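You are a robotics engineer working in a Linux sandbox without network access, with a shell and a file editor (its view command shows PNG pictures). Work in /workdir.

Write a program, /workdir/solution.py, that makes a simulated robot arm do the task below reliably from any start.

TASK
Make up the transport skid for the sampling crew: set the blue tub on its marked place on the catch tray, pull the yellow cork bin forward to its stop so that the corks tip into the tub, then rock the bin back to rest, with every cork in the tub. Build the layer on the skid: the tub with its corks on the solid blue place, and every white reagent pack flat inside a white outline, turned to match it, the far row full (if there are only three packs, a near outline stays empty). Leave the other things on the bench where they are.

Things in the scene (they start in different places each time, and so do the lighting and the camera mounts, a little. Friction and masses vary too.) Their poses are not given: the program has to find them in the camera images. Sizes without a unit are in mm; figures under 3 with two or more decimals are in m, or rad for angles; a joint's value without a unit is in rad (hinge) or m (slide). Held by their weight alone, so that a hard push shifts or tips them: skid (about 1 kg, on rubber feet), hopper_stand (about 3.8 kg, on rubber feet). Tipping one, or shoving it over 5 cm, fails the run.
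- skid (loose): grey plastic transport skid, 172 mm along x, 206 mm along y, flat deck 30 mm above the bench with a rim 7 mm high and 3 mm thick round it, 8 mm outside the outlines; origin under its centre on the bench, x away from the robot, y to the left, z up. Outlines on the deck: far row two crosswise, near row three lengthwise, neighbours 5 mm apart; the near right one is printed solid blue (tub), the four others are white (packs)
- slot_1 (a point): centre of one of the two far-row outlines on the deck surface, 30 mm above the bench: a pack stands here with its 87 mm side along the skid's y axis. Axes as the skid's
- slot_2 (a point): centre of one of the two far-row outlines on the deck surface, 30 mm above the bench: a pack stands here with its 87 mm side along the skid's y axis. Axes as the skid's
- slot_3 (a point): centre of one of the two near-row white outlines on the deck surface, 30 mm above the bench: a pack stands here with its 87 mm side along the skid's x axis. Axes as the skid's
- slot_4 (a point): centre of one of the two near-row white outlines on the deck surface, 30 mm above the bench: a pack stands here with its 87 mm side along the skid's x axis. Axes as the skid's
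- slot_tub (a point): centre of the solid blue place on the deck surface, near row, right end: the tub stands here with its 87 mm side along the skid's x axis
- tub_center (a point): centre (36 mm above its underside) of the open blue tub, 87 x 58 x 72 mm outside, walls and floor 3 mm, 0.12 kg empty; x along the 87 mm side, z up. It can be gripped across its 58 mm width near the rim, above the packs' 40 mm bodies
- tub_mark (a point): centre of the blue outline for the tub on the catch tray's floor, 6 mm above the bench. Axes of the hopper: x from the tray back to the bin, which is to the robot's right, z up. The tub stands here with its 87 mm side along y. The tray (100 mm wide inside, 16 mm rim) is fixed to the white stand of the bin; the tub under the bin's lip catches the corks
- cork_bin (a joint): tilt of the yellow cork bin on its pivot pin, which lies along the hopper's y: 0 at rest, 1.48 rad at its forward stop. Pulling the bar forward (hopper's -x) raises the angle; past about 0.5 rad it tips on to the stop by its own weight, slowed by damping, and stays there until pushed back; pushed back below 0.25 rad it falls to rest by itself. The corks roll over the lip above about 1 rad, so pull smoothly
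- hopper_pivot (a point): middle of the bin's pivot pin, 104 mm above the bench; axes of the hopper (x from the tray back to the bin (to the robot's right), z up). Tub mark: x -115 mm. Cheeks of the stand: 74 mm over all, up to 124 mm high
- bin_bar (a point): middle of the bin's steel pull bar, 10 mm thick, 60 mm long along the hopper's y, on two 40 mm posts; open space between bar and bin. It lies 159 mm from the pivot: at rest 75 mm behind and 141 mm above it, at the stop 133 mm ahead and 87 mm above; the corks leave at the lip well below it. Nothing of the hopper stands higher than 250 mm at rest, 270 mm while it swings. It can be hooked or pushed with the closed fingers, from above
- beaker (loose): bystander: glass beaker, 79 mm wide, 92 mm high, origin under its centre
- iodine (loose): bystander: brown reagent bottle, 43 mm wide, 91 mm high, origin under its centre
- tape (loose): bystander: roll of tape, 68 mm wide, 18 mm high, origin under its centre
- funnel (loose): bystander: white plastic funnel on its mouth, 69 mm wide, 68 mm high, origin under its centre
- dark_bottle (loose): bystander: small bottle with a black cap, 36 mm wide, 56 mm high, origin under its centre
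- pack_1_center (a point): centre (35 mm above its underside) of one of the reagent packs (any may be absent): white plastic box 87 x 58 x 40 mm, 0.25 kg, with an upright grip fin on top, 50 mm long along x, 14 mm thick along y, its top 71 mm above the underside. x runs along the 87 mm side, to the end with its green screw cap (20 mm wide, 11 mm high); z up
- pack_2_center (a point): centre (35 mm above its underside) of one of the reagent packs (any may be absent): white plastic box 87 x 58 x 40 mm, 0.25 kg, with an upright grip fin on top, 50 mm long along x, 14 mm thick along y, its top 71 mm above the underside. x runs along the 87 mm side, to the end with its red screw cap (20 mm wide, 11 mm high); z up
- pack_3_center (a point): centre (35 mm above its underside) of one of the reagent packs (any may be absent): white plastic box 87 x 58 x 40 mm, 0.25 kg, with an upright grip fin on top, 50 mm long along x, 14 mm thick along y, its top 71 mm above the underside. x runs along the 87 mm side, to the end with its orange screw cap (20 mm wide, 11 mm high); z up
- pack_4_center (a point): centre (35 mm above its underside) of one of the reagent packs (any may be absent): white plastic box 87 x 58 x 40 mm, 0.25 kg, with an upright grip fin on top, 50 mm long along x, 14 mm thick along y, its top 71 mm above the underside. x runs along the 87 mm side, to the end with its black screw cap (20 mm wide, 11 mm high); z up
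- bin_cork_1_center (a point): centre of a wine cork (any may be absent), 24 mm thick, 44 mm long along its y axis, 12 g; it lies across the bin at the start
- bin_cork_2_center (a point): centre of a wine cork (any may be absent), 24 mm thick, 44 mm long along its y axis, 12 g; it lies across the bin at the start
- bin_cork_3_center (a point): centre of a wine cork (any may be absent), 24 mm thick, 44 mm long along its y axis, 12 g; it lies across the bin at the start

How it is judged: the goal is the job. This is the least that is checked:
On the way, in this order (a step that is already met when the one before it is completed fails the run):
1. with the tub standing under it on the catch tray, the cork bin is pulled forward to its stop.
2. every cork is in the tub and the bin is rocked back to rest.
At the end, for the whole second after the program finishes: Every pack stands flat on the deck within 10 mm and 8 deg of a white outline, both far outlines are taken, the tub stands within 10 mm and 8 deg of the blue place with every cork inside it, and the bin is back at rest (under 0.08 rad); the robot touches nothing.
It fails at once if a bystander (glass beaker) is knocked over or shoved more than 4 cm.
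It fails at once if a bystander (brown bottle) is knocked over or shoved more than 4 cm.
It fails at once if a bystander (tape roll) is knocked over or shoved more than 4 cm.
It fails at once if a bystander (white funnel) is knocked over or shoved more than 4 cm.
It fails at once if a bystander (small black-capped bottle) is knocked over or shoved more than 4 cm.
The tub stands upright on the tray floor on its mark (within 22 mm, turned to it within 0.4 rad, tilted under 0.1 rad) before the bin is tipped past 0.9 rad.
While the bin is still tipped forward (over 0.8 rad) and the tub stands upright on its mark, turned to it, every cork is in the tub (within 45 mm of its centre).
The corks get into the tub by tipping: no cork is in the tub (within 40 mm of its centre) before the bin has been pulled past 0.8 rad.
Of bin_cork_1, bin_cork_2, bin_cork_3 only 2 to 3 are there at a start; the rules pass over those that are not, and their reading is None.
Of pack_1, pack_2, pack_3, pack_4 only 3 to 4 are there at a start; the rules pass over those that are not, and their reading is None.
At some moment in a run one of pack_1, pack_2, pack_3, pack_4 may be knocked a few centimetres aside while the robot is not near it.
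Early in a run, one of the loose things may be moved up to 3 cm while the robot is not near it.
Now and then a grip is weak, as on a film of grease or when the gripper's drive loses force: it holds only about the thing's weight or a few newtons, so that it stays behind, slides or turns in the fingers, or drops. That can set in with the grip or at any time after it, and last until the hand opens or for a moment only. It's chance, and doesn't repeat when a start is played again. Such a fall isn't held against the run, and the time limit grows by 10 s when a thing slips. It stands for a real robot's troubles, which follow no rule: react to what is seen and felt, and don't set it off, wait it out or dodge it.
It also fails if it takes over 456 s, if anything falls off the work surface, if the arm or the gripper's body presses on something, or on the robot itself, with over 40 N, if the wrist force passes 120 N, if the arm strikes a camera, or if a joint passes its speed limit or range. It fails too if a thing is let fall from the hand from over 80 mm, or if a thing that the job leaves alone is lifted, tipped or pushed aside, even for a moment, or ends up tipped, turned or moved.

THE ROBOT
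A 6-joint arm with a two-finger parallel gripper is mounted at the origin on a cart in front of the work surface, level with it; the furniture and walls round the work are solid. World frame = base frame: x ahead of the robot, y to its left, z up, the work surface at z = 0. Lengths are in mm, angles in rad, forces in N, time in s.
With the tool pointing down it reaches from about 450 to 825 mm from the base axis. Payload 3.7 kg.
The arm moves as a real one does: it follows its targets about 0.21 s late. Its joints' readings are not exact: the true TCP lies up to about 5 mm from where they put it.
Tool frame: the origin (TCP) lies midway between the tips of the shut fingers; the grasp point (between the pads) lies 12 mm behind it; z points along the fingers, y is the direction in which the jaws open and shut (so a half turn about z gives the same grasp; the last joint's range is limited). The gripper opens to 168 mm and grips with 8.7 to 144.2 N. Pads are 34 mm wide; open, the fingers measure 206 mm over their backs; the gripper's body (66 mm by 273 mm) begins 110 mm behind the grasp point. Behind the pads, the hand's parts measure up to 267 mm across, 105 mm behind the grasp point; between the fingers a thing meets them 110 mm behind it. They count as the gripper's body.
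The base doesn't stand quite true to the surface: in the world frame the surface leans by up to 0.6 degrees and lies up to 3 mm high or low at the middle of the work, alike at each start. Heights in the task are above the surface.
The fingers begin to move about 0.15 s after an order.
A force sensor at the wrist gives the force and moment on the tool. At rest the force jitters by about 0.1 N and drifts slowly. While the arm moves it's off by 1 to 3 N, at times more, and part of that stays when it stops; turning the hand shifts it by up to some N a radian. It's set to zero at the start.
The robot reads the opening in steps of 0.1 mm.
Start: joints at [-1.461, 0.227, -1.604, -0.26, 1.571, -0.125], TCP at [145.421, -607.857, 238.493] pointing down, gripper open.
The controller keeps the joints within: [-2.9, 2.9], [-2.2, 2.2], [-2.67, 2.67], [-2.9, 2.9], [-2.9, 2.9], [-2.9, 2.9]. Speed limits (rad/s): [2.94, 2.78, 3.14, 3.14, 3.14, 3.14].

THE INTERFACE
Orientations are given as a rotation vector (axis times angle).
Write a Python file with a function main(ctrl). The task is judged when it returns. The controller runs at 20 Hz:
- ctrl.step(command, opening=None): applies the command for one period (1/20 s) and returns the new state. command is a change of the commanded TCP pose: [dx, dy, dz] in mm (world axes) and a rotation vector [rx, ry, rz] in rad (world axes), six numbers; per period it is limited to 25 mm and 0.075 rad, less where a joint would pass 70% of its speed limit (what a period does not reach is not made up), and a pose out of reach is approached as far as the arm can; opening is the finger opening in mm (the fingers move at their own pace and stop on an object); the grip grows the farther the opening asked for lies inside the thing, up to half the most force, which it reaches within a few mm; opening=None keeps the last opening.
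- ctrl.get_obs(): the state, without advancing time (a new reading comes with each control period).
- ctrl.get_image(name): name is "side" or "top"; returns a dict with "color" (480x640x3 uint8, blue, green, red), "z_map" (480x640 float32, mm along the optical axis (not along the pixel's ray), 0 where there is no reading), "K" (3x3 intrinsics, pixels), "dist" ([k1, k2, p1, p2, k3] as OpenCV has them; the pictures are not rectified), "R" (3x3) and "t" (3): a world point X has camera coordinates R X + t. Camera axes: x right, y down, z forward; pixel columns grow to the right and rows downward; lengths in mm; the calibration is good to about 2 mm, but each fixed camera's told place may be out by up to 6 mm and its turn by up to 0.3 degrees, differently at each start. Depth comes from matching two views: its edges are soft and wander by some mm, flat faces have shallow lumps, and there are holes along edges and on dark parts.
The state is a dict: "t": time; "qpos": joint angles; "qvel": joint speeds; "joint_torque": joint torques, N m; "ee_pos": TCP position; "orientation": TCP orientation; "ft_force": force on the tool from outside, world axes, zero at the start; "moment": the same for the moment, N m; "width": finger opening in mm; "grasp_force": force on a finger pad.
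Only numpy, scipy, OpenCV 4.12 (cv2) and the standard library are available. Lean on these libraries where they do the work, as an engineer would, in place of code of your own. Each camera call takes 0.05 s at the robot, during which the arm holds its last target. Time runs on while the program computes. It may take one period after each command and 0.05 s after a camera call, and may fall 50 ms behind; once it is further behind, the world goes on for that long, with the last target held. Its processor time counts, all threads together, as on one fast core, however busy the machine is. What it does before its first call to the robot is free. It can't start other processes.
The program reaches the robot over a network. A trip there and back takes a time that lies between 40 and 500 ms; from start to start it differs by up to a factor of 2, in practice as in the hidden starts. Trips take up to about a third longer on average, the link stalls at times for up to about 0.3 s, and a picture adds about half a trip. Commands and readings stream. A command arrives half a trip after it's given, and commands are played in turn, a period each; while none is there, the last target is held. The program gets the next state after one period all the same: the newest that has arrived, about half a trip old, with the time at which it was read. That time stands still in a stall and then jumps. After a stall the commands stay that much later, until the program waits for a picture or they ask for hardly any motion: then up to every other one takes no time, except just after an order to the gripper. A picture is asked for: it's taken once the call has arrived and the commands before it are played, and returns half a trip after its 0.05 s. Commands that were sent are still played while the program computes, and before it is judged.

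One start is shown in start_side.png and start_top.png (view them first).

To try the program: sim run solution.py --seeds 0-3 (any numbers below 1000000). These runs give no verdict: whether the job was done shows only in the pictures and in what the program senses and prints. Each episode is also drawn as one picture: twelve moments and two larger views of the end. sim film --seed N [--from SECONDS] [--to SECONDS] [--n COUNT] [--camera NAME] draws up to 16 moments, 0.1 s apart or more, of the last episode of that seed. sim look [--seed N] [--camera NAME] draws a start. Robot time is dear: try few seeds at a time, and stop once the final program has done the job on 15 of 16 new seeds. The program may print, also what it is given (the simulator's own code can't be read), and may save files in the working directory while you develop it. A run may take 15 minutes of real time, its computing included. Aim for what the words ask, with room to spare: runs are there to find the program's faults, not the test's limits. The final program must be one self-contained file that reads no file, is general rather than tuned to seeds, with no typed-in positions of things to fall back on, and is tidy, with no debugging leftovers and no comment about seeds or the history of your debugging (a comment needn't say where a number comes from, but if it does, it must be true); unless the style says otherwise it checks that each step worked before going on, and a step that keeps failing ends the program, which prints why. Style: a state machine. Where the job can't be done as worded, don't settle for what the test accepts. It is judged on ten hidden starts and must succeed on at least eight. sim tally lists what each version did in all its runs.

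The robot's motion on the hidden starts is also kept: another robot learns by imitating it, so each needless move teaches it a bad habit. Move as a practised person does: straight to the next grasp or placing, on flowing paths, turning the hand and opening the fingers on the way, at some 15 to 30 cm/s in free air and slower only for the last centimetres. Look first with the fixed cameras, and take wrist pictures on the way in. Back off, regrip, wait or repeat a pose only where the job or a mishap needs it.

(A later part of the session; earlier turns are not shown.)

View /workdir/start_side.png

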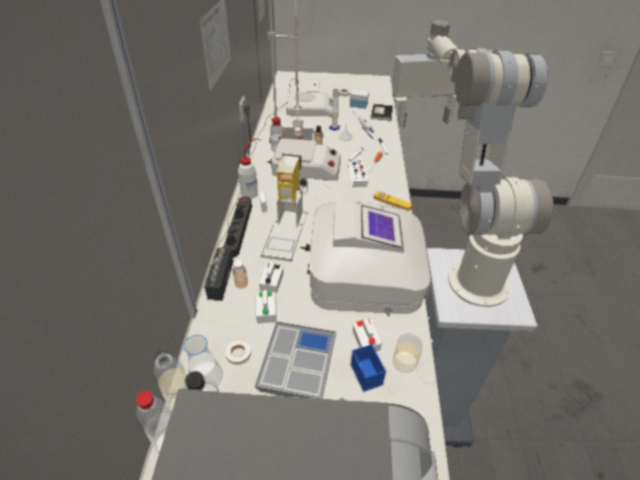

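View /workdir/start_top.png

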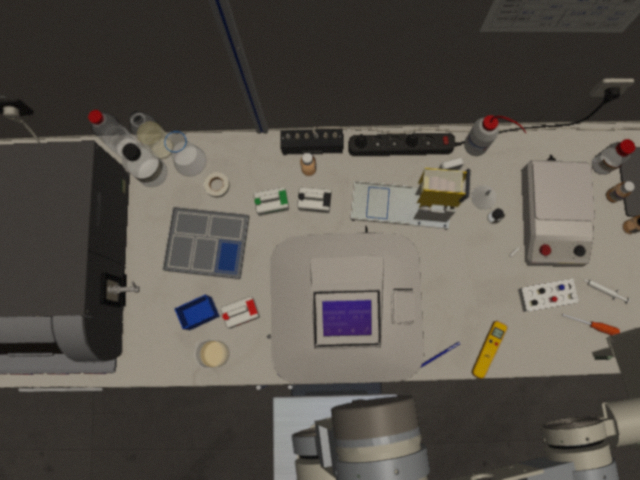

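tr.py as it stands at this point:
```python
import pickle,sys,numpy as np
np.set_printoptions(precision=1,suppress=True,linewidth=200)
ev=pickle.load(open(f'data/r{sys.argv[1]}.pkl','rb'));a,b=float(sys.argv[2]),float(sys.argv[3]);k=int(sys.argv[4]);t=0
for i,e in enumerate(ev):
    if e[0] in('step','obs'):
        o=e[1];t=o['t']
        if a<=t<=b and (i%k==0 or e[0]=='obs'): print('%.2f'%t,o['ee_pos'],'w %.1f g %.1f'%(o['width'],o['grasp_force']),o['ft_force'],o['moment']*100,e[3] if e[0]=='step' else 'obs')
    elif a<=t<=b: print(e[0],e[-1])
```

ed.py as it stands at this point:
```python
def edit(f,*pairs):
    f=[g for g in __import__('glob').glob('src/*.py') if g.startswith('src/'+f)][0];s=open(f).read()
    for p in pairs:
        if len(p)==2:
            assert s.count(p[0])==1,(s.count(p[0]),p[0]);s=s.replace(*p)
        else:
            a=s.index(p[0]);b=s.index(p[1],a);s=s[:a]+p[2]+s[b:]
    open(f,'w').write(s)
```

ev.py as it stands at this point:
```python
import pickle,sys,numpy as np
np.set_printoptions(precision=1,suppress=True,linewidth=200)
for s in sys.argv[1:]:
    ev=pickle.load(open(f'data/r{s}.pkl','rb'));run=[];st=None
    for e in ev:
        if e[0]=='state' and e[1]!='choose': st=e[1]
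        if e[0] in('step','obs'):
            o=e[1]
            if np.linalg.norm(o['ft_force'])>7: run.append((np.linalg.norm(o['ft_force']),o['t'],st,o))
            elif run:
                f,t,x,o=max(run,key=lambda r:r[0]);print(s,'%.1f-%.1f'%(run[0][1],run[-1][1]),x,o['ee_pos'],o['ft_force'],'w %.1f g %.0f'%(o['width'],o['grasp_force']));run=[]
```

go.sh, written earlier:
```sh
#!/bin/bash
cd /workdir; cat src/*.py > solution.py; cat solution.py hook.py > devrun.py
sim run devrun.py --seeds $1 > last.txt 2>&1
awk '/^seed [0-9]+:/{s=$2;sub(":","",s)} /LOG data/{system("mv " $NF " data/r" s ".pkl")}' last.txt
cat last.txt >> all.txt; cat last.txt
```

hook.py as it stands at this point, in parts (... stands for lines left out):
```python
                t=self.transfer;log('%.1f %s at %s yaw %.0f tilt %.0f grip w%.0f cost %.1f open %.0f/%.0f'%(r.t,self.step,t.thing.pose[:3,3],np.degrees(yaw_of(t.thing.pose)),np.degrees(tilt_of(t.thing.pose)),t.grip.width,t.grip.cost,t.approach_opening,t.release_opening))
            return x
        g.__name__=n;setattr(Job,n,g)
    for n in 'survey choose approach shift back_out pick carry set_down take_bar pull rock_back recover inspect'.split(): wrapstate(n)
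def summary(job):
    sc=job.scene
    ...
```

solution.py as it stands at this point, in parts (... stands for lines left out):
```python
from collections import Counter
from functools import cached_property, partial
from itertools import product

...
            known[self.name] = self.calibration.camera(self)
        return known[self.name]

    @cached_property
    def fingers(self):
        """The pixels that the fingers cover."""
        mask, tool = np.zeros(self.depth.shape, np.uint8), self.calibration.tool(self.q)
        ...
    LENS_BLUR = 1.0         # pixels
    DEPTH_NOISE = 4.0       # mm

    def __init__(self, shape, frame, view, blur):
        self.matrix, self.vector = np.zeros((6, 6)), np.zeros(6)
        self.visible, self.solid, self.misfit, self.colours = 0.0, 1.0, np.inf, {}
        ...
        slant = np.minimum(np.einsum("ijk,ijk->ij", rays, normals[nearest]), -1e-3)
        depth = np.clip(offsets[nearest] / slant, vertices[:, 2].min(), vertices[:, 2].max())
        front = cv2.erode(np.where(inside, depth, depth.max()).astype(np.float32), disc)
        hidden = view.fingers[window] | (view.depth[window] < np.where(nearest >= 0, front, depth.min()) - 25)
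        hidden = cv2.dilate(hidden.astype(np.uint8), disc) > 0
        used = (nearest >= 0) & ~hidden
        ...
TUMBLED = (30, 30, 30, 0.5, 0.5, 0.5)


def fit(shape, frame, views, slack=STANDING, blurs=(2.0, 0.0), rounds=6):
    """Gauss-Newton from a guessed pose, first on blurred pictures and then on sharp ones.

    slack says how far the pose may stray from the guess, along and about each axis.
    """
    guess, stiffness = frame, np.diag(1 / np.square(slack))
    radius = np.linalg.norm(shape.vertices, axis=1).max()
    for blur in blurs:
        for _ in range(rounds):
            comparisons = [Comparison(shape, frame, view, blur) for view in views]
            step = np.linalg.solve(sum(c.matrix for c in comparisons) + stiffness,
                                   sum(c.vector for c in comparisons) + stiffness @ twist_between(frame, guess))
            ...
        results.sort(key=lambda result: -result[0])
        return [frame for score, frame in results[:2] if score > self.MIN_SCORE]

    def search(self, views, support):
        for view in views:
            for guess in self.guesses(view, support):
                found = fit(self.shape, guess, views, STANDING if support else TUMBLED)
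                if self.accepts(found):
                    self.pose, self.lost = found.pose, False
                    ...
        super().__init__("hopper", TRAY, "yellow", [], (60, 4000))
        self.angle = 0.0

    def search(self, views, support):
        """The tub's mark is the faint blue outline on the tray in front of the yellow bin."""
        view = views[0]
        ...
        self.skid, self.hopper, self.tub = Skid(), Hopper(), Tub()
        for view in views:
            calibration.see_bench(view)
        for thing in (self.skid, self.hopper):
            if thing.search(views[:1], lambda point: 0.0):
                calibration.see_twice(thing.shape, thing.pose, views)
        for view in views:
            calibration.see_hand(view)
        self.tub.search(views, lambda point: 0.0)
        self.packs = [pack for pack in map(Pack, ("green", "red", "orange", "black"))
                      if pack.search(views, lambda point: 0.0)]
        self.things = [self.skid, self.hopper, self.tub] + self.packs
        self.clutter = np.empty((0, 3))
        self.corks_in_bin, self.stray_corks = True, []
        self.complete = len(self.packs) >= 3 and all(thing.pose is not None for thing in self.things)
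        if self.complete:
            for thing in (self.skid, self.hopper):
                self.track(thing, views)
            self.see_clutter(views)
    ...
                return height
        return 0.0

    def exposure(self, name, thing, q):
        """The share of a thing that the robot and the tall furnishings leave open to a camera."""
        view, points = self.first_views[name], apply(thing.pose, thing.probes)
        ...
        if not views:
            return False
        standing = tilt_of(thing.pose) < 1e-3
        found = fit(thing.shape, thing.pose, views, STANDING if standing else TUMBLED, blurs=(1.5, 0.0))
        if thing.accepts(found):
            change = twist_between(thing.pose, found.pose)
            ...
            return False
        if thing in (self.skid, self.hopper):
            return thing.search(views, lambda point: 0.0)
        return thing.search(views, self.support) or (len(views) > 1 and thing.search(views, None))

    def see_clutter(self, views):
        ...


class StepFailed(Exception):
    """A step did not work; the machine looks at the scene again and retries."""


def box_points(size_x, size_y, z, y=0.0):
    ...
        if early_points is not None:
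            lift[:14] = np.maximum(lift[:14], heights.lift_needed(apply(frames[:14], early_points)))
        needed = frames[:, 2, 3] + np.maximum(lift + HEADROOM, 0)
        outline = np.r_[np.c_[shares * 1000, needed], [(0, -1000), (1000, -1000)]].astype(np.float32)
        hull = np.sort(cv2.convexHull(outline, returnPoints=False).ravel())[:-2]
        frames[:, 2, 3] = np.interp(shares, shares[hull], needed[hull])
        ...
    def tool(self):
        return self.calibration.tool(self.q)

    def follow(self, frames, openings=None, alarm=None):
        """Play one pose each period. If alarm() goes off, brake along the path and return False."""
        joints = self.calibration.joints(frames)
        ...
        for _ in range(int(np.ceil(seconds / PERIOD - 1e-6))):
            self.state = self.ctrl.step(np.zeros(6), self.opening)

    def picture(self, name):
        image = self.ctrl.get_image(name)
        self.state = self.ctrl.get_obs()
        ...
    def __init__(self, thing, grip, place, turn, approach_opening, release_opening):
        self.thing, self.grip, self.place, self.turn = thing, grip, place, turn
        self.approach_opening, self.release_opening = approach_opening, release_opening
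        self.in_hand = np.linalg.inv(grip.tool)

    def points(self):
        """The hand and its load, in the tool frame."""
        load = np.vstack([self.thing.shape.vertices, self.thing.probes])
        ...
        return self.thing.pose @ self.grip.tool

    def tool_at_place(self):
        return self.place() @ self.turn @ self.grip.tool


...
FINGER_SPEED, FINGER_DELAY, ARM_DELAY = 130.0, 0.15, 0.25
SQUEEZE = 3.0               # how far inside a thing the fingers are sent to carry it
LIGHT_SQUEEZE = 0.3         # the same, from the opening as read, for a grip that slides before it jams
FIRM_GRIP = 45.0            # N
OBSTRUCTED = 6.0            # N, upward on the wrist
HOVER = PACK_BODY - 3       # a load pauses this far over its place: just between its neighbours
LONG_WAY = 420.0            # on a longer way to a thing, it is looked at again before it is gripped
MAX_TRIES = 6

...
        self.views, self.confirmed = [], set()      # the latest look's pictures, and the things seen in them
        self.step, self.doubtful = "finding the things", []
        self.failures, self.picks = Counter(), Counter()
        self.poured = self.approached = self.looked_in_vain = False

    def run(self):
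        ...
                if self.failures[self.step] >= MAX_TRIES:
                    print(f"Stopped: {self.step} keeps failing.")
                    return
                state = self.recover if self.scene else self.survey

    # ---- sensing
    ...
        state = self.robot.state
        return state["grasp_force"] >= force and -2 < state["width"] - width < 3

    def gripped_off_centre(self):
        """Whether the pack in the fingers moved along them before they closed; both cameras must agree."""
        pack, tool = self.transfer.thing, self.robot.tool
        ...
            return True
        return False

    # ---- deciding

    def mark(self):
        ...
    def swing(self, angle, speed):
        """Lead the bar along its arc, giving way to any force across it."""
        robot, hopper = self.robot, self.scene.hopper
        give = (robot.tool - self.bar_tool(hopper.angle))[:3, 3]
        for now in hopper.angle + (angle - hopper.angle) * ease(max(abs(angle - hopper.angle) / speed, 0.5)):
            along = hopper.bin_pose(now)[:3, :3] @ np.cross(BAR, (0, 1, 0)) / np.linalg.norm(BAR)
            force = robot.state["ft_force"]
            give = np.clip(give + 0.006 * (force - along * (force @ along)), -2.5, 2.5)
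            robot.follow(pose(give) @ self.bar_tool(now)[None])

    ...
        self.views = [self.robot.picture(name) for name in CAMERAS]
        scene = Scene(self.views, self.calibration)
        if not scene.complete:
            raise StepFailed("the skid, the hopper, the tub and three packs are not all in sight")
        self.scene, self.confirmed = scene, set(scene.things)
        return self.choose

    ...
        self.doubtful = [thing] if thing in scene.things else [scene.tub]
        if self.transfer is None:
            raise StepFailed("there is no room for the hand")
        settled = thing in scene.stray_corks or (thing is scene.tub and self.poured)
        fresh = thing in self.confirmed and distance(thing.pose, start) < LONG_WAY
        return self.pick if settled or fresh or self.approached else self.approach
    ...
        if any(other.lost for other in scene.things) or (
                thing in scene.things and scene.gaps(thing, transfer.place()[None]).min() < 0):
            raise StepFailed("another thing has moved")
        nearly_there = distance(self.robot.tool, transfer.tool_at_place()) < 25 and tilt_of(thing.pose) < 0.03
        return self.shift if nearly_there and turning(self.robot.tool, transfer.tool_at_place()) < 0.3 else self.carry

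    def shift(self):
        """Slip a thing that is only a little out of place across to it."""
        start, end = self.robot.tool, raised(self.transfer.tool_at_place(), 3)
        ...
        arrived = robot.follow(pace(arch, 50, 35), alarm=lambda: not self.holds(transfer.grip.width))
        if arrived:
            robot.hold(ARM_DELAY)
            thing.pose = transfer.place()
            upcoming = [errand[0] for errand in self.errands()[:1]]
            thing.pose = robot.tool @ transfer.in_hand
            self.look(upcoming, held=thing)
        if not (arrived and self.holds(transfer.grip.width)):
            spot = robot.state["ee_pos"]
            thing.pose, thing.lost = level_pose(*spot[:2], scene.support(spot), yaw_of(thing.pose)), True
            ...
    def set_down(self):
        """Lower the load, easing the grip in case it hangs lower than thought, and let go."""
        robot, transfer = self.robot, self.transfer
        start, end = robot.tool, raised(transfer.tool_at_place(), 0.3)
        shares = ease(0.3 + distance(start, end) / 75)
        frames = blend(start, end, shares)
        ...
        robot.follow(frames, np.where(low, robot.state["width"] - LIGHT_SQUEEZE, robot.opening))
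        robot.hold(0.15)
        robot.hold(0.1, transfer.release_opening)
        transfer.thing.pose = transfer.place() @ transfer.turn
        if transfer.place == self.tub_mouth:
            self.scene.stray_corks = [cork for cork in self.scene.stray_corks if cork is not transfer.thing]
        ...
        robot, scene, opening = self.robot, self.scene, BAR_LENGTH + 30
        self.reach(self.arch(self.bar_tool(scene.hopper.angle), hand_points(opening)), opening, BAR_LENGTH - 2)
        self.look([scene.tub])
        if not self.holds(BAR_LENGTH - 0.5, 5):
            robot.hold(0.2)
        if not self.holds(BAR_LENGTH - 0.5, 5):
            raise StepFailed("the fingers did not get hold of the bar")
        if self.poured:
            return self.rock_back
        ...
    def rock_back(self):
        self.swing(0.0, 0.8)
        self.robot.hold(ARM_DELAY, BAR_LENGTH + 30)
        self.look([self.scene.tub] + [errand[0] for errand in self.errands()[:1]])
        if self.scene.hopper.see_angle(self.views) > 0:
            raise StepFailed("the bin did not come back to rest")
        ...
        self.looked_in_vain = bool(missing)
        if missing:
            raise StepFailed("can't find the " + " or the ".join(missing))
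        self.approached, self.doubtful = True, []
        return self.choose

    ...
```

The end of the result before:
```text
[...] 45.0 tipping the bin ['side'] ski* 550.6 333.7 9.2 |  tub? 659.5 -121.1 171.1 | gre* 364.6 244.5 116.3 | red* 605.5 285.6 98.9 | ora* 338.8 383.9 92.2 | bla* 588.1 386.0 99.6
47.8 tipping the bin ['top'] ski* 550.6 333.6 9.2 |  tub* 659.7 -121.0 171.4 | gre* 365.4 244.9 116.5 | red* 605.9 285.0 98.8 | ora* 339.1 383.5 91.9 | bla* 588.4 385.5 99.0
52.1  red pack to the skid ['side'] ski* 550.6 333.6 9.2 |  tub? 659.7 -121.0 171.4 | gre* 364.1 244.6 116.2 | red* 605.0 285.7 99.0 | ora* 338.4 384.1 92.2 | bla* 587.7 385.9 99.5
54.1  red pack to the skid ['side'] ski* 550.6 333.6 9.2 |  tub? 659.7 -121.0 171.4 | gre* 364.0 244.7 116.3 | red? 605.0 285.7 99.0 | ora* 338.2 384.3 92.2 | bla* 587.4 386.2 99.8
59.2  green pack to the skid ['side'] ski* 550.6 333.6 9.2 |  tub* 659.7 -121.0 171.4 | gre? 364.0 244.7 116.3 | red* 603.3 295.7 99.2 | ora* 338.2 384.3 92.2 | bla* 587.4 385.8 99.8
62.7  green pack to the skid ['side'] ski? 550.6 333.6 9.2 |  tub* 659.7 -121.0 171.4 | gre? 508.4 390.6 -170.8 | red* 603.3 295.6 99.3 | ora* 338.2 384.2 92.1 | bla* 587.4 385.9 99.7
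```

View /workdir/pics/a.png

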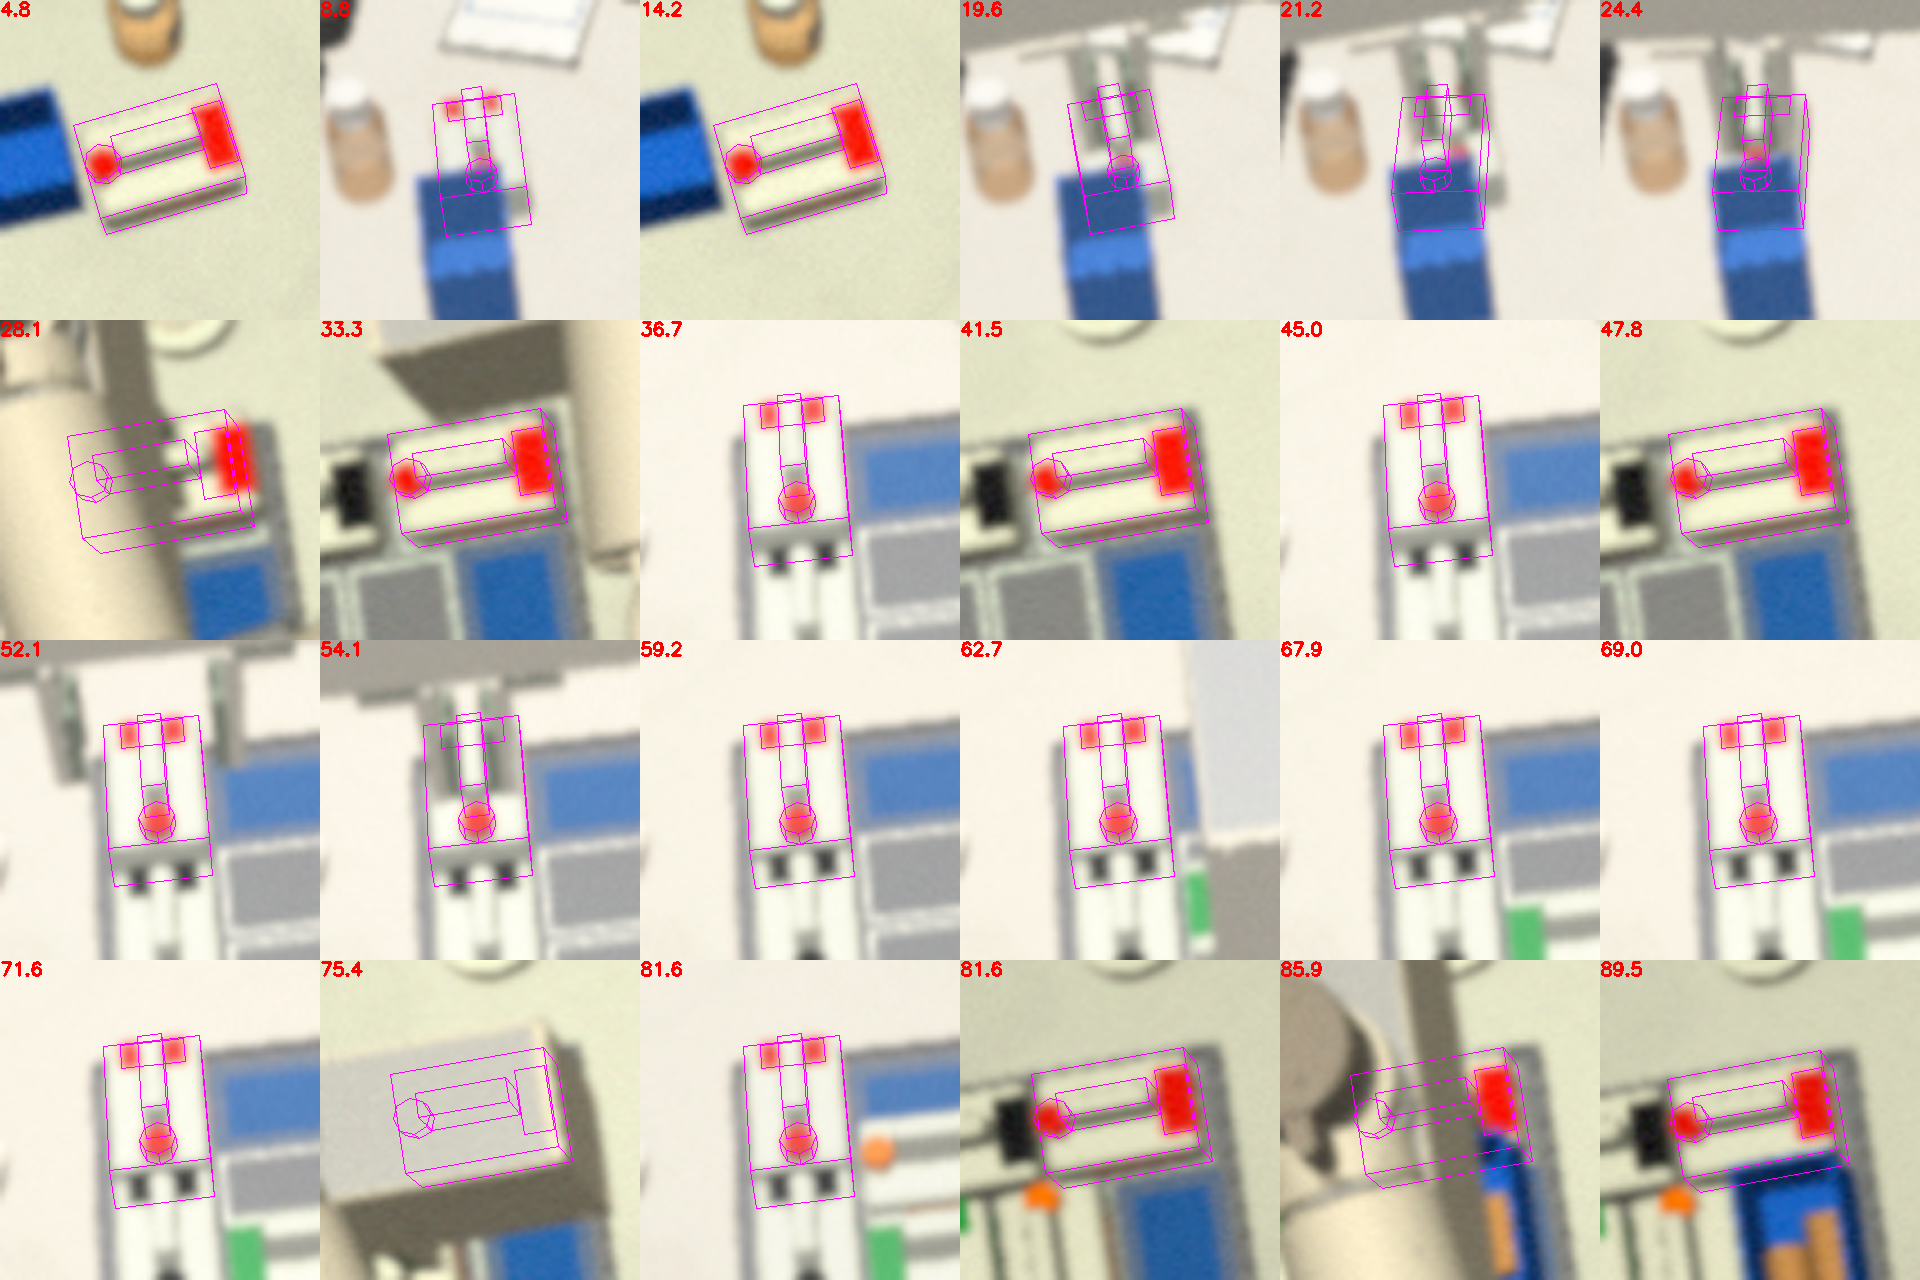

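```bash
cd /workdir; python3 tr.py 3 25 36 100 | grep obs; python3 tr.py 1 67 69 100 | grep obs
python3 - <<'E'
from ed import edit
edit('c',("    @cached_property\n    def fingers","    def rays(",'''    def screened(self, frame, solids):
        """The pixels covered by the fingers, and by those of the solids that stand in front of a pose."""
        mask, tool = np.zeros(self.depth.shape, np.uint8), self.calibration.tool(self.q)
        fingers = [grid((-PAD_WIDTH / 2, PAD_WIDTH / 2), side * (self.opening / 2 + np.array([0, FINGER_THICKNESS])),
                        (0, HAND_FRONT)) for side in (1, -1)]
        outlines = list(self.project(apply(tool, fingers))[0])
        for shape, other in solids:
            if distance(other, frame) < 150 and (other - frame)[:2, 3] @ (self.camera - frame)[:2, 3] > 0:
                outlines += np.split(self.project(apply(other, shape.vertices))[0], shape.starts[1:-1])
        for outline in outlines:
            cv2.fillConvexPoly(mask, cv2.convexHull(np.rint(outline).astype(np.int32)), 1)
        return cv2.erode(mask, np.ones((3, 3), np.uint8)) > 0

'''),("frame, view, blur):","frame, view, screened, blur):"),("view.fingers[window]","screened[window]"),
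("def fit(shape, frame, views, slack=STANDING, ","def fit(shape, frame, views, slack=STANDING, solids=(), "),
("along and about each axis.","along and about each axis; solids may hide the shape."),
("    for blur in blurs:\n","    screens = [view.screened(frame, solids) for view in views]\n    for blur in blurs:\n"),
("[Comparison(shape, frame, view, blur) for view in views]","[Comparison(shape, frame, view, screen, blur) for view, screen in zip(views, screens)]"))
edit('a',("cached_property, ",""))
edit('d',("    def search(self, views, support):\n        for view","    def search(self, views, support, solids=()):\n        for view"),("else TUMBLED)","else TUMBLED, solids)"))
edit('e',("STANDING if standing else TUMBLED, blurs","STANDING if standing else TUMBLED, self.solids(thing), blurs"),
("        return thing.search(views, self.support) or (len(views) > 1 and thing.search(views, None))","        solids = self.solids(thing)\n        return thing.search(views, self.support, solids) or (len(views) > 1 and thing.search(views, None, solids))"),
("    def exposure(",'''    def solids(self, without):
        """The tub and the packs, but for one, as far as their poses are known."""
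        return [(thing.shape, thing.pose) for thing in [self.tub] + self.packs if thing is not without and not thing.lost]

    def exposure('''),
("            for thing in (self.skid, self.hopper):\n                self.track(thing, views)","            for thing in self.things:\n                self.track(thing, views[:1])"),
("        self.tub.search(views, lambda","        self.tub.search(views[:1], lambda"),("if pack.search(views, lambda point: 0.0)]","if pack.search(views[:1], lambda point: 0.0) or pack.search(views[1:], lambda point: 0.0)]"))
edit('f',("        outline = np.r_[","        needed[np.abs(needed - start[2, 3]) < 4] = start[2, 3]\n        outline = np.r_["),
("    def follow(",'''    @property
    def sag(self):
        """How far the tool, as read, is from where it was sent."""
        return self.state["ee_pos"] - forward_kinematics(self.q)[:3, 3]

    def follow('''),
("    def picture(",'''    def wait_for(self, condition, seconds):
        for _ in range(round(seconds / PERIOD)):
            if condition():
                break
            self.hold(PERIOD)
        return condition()

    def picture('''))
edit('g',("    def gripped_off_centre","    # ---- deciding",""),
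("        self.in_hand = np.linalg.inv(grip.tool)\n","        self.in_hand = np.linalg.inv(grip.tool)\n        self.rise = 0.0         # how much higher than meant the fingers took hold\n"),
("        return self.place() @ self.turn @ self.grip.tool","        return raised(self.place() @ self.turn @ self.grip.tool, self.rise)"),
("LONG_WAY = 420.0","MAX_TRIES",""),
("        settled = thing in","    def shift(",'''        # Packs get knocked about, and the first look may be stale: then the thing is looked at on the way in.
        sure = thing in scene.stray_corks or (thing is scene.tub and (self.poured or thing in self.confirmed))
        return self.pick if sure or self.approached is thing else self.approach

    def approach(self):
        """Go as far along the way to the thing as leaves it in view, and see whether it is still there."""
        transfer, thing = self.transfer, self.transfer.thing
        arch = self.arch(transfer.tool_at_pick(), hand_points(transfer.approach_opening))
        joints = self.calibration.joints(arch)
        last = next((index for index in range(len(arch) - 2, 1, -2)
                     if max(self.scene.exposure(name, thing, joints[index]) for name in CAMERAS) > 0.85), None)
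        if last is None:
            return self.recover
        self.reach(arch[:last + 1], transfer.approach_opening)
        self.look([thing])
        self.approached = thing
        return self.choose if thing in self.confirmed else self.recover

    def pick(self):
        transfer, opening = self.transfer, self.transfer.approach_opening
        self.approached = None
        self.picks[self.step] += 1
        if self.picks[self.step] > MAX_TRIES:
            raise StepFailed("it does not stay in its place")
        self.reach(self.arch(transfer.tool_at_pick(), hand_points(opening)), opening, transfer.grip.width - SQUEEZE)
        return self.check_grip

    def check_grip(self):
        """Lift only with a firm hold; a weak one is taken afresh."""
        robot, transfer, width = self.robot, self.transfer, self.transfer.grip.width
        if not robot.wait_for(lambda: self.holds(width, FIRM_GRIP), GRIP_TIMEOUT):
            if self.holds(width, 1):
                raise StepFailed("the grip is weak", then=self.regrip)
            raise StepFailed("the fingers did not close on it")
        transfer.rise = robot.sag[2]
        target = transfer.tool_at_place()
        nearly_there = distance(robot.tool, target) < 25 and turning(robot.tool, target) < 0.3
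        return self.shift if nearly_there and tilt_of(transfer.thing.pose) < 0.03 else self.carry

    def regrip(self):
        width = self.transfer.grip.width
        self.robot.hold(0.3, min(self.transfer.approach_opening, width + 20))
        self.robot.hold(0.5, width - SQUEEZE)
        return self.check_grip

'''),
("                state = self.recover if self.scene else self.survey","                state = failure.then or self.recover"),
('''not all in sight")
        self.scene, self.confirmed = scene, set(scene.things)''','''not all in sight", then=self.survey)
        self.scene = scene'''),
("FIRM_GRIP = 45.0","GRIP_TIMEOUT = 1.1          # for the news of a grip to come back over the network\nFIRM_GRIP = 45.0"),
("            thing.pose = transfer.place()\n","        if not (arrived",'''            thing.pose = robot.tool @ transfer.in_hand
            self.look([], held=thing, camera="side" if transfer.place == self.mark else "top")
'''),
("        if not self.holds(BAR_LENGTH - 0.5, 5):\n            robot.hold(0.2)\n        if not self.holds(BAR_LENGTH - 0.5, 5):","        if not robot.wait_for(lambda: self.holds(BAR_LENGTH - 0.5, 5), GRIP_TIMEOUT):"),
("self.bar_tool(hopper.angle))[:3, 3]\n","self.bar_tool(hopper.angle))[:3, 3] + robot.sag\n"),
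("-2.5, 2.5)","-3, 3)"),
("[self.scene.tub] + [errand[0] for errand in self.errands()[:1]])","[self.scene.tub], camera=\"top\")"),
("        self.approached, self.doubtful = True, []","        self.approached, self.doubtful = self.doubtful[0] if self.doubtful else None, []"),
("        self.poured = self.approached = self.looked","        self.approached = None                      # the thing just looked at from close by\n        self.poured = self.looked"),
("raised(transfer.tool_at_place(), 0.3)","transfer.tool_at_place()"),
)
edit('f',('''the machine looks at the scene again and retries."""
''','''the machine goes on in the given state, or else by looking at the scene again."""

    def __init__(self, reason, then=None):
        super().__init__(reason)
        self.then = then
'''))
s=open('hook.py').read().replace("approach shift","check_grip regrip approach shift");open('hook.py','w').write(s)
E
time ./go.sh 4-7; python3 ev.py 4 5 6 7
```

```text
27.58 [361.8 235.9  57. ] w 86.9 g 25.3 [0.2 0.8 1.9] [19.6 -9.7 -0.8] obs
28.81 [361.  235.4  56. ] w 92.9 g 0.0 [-0.3 -0.2 -0.1] [ 0.7  0.7 -0.5] obs
31.97 [461.8  40.4 280.4] w 92.9 g 0.0 [-0.3 -0.  -0.2] [1.4 1.9 0.7] obs
35.73 [360.6 236.1  56.3] w 86.9 g 25.5 [0.1 1.8 2.4] [51.4 -7.9 -2.1] obs
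67.89 [339.  384.9  46.3] w 14.0 g 11.9 [-0.   1.5  1.6] [  8.3 -34.1   2.2] obs
seed 4: ran (74.95 s, 2.8 s of it while the program computed)
  peaks (forces smoothed over 0.04 s; joint_speed as a share of its limit): {'wrist_N': 28.32, 'joint_speed': 0.41}
  printed:
    4.0 taking the tub to the tray at [ 523.4 -322.5   -0. ] yaw 90 tilt 0 grip w87 cost 0.0 open 123/101
       bin angle 1.51
       bin angle 0.03
    25.9 taking the red pack to the skid at [659.4  60.5  -0. ] yaw 95 tilt 0 grip w14 cost 0.5 open 74/28
    35.1 taking the orange pack to the skid at [665.6 161.2  -0. ] yaw 101 tilt 0 grip w14 cost 0.0 open 74/28
    43.6 taking the green pack to the skid at [367.5 234.1  -0. ] yaw 75 tilt 0 grip w14 cost 0.0 open 74/28
    53.1 taking the black pack to the skid at [366.5 349.   -0. ] yaw 104 tilt 0 grip w14 cost 0.0 open 74/19
    59.4 taking the tub to the skid at [ 666.5 -131.4    6. ] yaw 168 tilt 0 grip w87 cost 0.0 open 123/92
    Trouble with taking the stray cork to the tub: there is no room for the hand.
    Trouble with taking the stray cork to the tub: there is no room for the hand.
    Trouble with taking the stray cork to the tub: there is no room for the hand.
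    Trouble with taking the stray cork to the tub: there is no room for the hand.
    Trouble with taking the stray cork to the tub: there is no room for the hand.
    Trouble with taking the stray cork to the tub: there is no room for the hand.
    Stopped: taking the stray cork to the tub keeps failing.
       END green pack [-31.5  63. ] [-1.2  0.5 -0. ] 0.6 deg True
       END red pack [46. 46.] [-0.2  0.3  0. ] 1.3 deg True
       END orange pack [ 46. -46.] [-0.1  0.1 -0. ] 0.1 deg True
       END black pack [-31.5   0. ] [-0.  0.  0.] 0.0 deg True
       END tub [-31.5 -63. ] [-0.  0.  0.] 0.0 deg True
       peaks approach 13@50 pick 17@60 check_grip 9@7 carry 12@55 pull 27@20 rock_back 28@20
    t=73.1 pictures tstststststststtsssss LOG data/run_543602.pkl
seed 5: ran (87.55 s, 2.24 s of it while the program computed)
  peaks (forces smoothed over 0.04 s; joint_speed as a share of its limit): {'wrist_N': 35.75, 'joint_speed': 0.41}
  printed:
    4.6 taking the orange pack to the skid at [ 528.5 -339.7   -0. ] yaw 80 tilt 0 grip w14 cost 0.7 open 74/28
    14.2 taking the tub to the tray at [657.1 178.   -0. ] yaw 111 tilt 0 grip w87 cost 0.0 open 123/101
       bin angle 1.48
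       bin angle -0.00
    36.1 taking the black pack to the skid at [657.9  40.6  -0. ] yaw 107 tilt 0 grip w14 cost 1.2 open 74/28
    Trouble with taking the black pack to the skid: it slipped from the fingers.
       tint 17.0
    40.1 taking the black pack to the skid at [655.3  40.8  -0. ] yaw 107 tilt 0 grip w14 cost 1.2 open 74/28
    49.6 taking the green pack to the skid at [374.2 233.7  -0. ] yaw 63 tilt 0 grip w14 cost 0.0 open 74/28
       tint 17.4
    61.8 taking the black pack to the skid at [605.6 272.7  30. ] yaw 84 tilt 0 grip w14 cost 0.0 open 74/28
    67.5 taking the red pack to the skid at [363.8 349.9  -0. ] yaw 86 tilt 0 grip w14 cost 0.0 open 74/19
       tint 16.9
    74.0 taking the tub to the skid at [ 663.7 -123.1    6. ] yaw 166 tilt 0 grip w87 cost 0.0 open 123/92
       tint 17.5
    The skid is made up.
       END green pack [-31.5  63. ] [-6.  -0.3 -0. ] 0.3 deg True
       END red pack [-31.5   0. ] [-2.5 -0.5  0. ] 0.0 deg True
       END orange pack [46. 46.] [-3.7 -1.5  0. ] 1.1 deg True
       END black pack [ 46. -46.] [ 0. -1.  0.] 0.0 deg True
       END tub [-31.5 -63. ] [0.1 0.7 0. ] 0.2 deg True
       peaks pick 12@74 check_grip 8@18 carry 13@52 take_bar 8@26 pull 35@30 rock_back 36@30 shift 8@64
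    t=85.8 pictures tsttstststtstsssttt LOG data/run_531275.pkl
seed 6: ran (32.97 s, 1.3 s of it while the program computed)
  peaks (forces smoothed over 0.04 s; joint_speed as a share of its limit): {'wrist_N': 7.74, 'joint_speed': 0.2}
  printed:
    3.9 taking the tub to the tray at [ 527.7 -330.2   -0. ] yaw 92 tilt 0 grip w87 cost 0.0 open 123/101
    Trouble with taking the tub to the tray: it slipped from the fingers.
    9.3 taking the tub to the tray at [507.4 239.6  30. ] yaw 175 tilt 0 grip w87 cost 0.0 open 123/101
    Trouble with taking the tub to the tray: the fingers did not close on it.
    15.0 taking the tub to the tray at [496.1 186.3  30. ] yaw 159 tilt 0 grip w87 cost 0.0 open 123/101
    Trouble with taking the tub to the tray: the fingers did not close on it.
    19.3 taking the tub to the tray at [499.4 178.6  30. ] yaw 159 tilt 0 grip w87 cost 0.0 open 123/101
    Trouble with taking the tub to the tray: the fingers did not close on it.
    23.6 taking the tub to the tray at [499.4 178.6  30. ] yaw 159 tilt 0 grip w87 cost 0.0 open 123/101
    Trouble with taking the tub to the tray: the fingers did not close on it.
    27.9 taking the tub to the tray at [499.4 178.6  30. ] yaw 159 tilt 0 grip w87 cost 0.0 open 123/101
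    Trouble with taking the tub to the tray: the fingers did not close on it.
    Stopped: taking the tub to the tray keeps failing.
       END green pack [-31.5  63. ] [-150.9    0.9  -30. ] 87.9 deg False
       END red pack [ 46. -46.] [  92.3 -100.7  -30. ] 24.7 deg False
       END orange pack [ 46. -46.] [  83.5 -219.7  -30. ] -9.0 deg False
       END black pack [-31.5 -63. ] [-158.4  -27.1  -30. ] -66.2 deg False
       END tub [-31.5 -63. ] [-14.1 -80.9  -0. ] -18.2 deg False
       peaks carry 8@7
    t=31.3 pictures tststssss LOG data/run_513361.pkl
seed 7: ran (75.65 s, 1.79 s of it while the program computed)
  peaks (forces smoothed over 0.04 s; joint_speed as a share of its limit): {'wrist_N': 40.14, 'joint_speed': 0.47}
  printed:
    6.5 taking the red pack to the skid at [673.   37.5  -0. ] yaw 73 tilt 0 grip w14 cost 0.5 open 50/28
    13.7 taking the tub to the tray at [680.7 160.9   0. ] yaw -90 tilt 0 grip w87 cost 0.5 open 123/101
       bin angle 1.43
       tint 19.9
       bin angle -0.02
    37.2 taking the red pack to the skid at [564.5 359.   30. ] yaw 87 tilt 0 grip w14 cost 0.0 open 74/28
       tint 20.5
    45.4 taking the black pack to the skid at [366.5 234.1  -0. ] yaw 111 tilt 0 grip w14 cost 0.0 open 74/28
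       tint 20.4
    54.8 taking the green pack to the skid at [367.1 350.6  -0. ] yaw 90 tilt 0 grip w14 cost 0.0 open 38/28
       tint 20.0
    62.1 taking the tub to the skid at [ 649.4 -104.3    6. ] yaw -3 tilt 0 grip w87 cost 0.5 open 123/92
       tint 20.1
       tint 20.2
    The skid is made up.
       END green pack [-31.5   0. ] [0. 0. 0.] 0.0 deg True
       END red pack [46. 46.] [-0.5 -1.9  0. ] 0.4 deg True
       END black pack [ 46. -46.] [ 0.  -3.2  0. ] -0.0 deg True
       END tub [-31.5 -63. ] [ 0.4 -0.7  0. ] 0.1 deg True
       peaks approach 21@52 check_grip 7@17 carry 13@47 take_bar 14@26 pull 40@30 rock_back 41@30
    t=73.9 pictures tsststststststtt LOG data/run_513064.pkl
seed 4 drawn, picture: /workdir/pics/film_22_4.png
seed 5 drawn, picture: /workdir/pics/film_22_5.png
seed 6 drawn, picture: /workdir/pics/film_22_6.png
seed 7 drawn, picture: /workdir/pics/film_22_7.png
4 run
4 6.8-7.4 carry [ 523.  -322.8   49.6] [-3.   3.1  9. ] w 86.7 g 72
4 16.7-17.2 pull [ 629.8 -313.9  238.5] [ 8.  -3.7  2.5] w 68.8 g 36
4 17.8-17.9 pull [ 646.9 -237.1  254.3] [-4.9 -0.3  6. ] w 68.9 g 37
4 19.5-20.2 rock_back [ 673.6 -116.9  185.7] [-13.6   1.   24.3] w 69.1 g 48
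4 20.4-20.8 rock_back [ 670.7 -126.1  198.3] [ 9.4 -0.7 -7.7] w 69.1 g 46
4 21.1-21.3 rock_back [ 651.4 -216.8  252.7] [-3.7  3.8 -7. ] w 68.8 g 36
4 21.5-21.5 rock_back [ 639.6 -272.2  253.7] [-5.6  4.4 -2.5] w 68.8 g 34
4 27.9-28.4 carry [661.   59.9  54.3] [-2.8  0.3  7. ] w 13.7 g 72
4 45.4-45.9 carry [369.5 234.5  46.9] [-5.  -2.5 10.4] w 13.7 g 72
4 50.4-50.4 approach [538.  390.1  79.6] [-5.6 -3.6  6.1] w 13.9 g 22
4 50.5-50.5 approach [538.7 390.6  79.5] [-6.6 -4.4  9.7] w 13.9 g 22
4 55.1-55.7 carry [368.3 350.1  46.9] [-4.8 -4.2 10.4] w 13.7 g 72
4 59.7-59.7 pick [528.8 328.1  78.4] [-10.4  -4.   13.3] w 13.9 g 22
4 63.6-64.2 carry [ 668.7 -132.3   56.2] [-2.6  1.9  6.6] w 86.7 g 72
5 7.6-7.8 carry [ 528.9 -339.4   46.9] [-1.9 -1.7  7.2] w 13.7 g 72
5 18.3-18.9 carry [656.  176.8  51.1] [-4.3 -1.5  6.6] w 86.7 g 72
5 26.5-27.1 pull [ 616.3 -316.6  234.3] [-4.4  1.5  6.6] w 68.9 g 37
5 27.7-27.9 pull [ 622.3 -290.3  246. ] [ 1.8 -1.1 -8.4] w 68.9 g 37
5 28.8-28.8 pull [ 655.4 -158.2  227.8] [-5.3  1.2  4.5] w 68.9 g 42
5 29.2-30.6 rock_back [ 666.1 -116.5  184.9] [-15.7  -0.8  32.3] w 69.1 g 48
5 30.7-31.2 rock_back [ 663.6 -123.1  194.4] [10.5  0.1 -4.9] w 69.1 g 48
5 51.3-51.8 carry [374.4 233.4  46.2] [-6.2 -3.5 11. ] w 13.7 g 72
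5 63.5-64.0 shift [606.  271.5  76.4] [-3.9 -1.6  6.8] w 13.7 g 72
5 69.4-69.9 carry [364.4 349.8  46.5] [-4.5 -4.2  9.9] w 13.7 g 72
5 74.2-74.2 pick [523.6 333.3  78.1] [-7.7 -1.2  9.1] w 13.9 g 22
5 78.2-78.7 carry [ 664.  -124.3   54.5] [-3.5  0.3  6.5] w 86.7 g 72
6 6.7-6.7 carry [ 527.1 -330.7   49.4] [-4.1  1.6  6.9] w 86.7 g 72
7 17.5-18.2 carry [681.  158.7  56.6] [-4.3 -0.1  6.1] w 86.7 g 72
7 26.1-26.9 pull [ 635.8 -303.8  234.6] [-10.2   4.9   8.5] w 68.9 g 37
7 27.3-27.7 pull [ 638.3 -252.9  252.2] [-0.5 -1.5 -9.3] w 68.9 g 37
7 28.0-28.5 pull [ 645.8 -146.4  231.4] [-9.2  0.9  3.9] w 68.9 g 41
7 28.7-28.7 pull [ 647.6 -119.5  211.1] [-6.4  1.2  3.5] w 69.1 g 44
7 29.6-30.4 rock_back [649.6 -97.6 185.2] [-19.8   2.6  35.4] w 69.1 g 47
7 30.6-31.1 rock_back [ 648.1 -105.3  195.7] [ 7.4  2.3 -5.5] w 69.1 g 47
7 31.2-31.2 rock_back [ 643.7 -167.6  242.3] [ 3.9  0.8 -6.3] w 68.9 g 38
7 39.2-39.4 carry [565.7 357.9  76.7] [-2.2 -2.2  6.3] w 13.7 g 72
7 39.5-39.5 carry [565.7 357.9  76.7] [-2.2 -2.2  6.4] w 13.7 g 72
7 39.6-39.6 carry [565.7 357.9  76.7] [-2.1 -2.2  6.4] w 13.7 g 72
7 47.1-47.8 carry [367.  234.   45.8] [-6.7 -3.3 10.9] w 13.7 g 72
7 52.2-52.2 approach [594.1 281.4  78.2] [-10.3  -4.   17.4] w 13.9 g 21
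7 52.3-52.3 approach [594.9 281.7  78.2] [-5.8 -2.4  6.8] w 13.9 g 22
7 57.2-57.9 carry [367.8 350.3  45.9] [-4.1 -3.7  8. ] w 13.7 g 72

real	6m39.954s
user	0m0.121s
sys	0m0.095s
```

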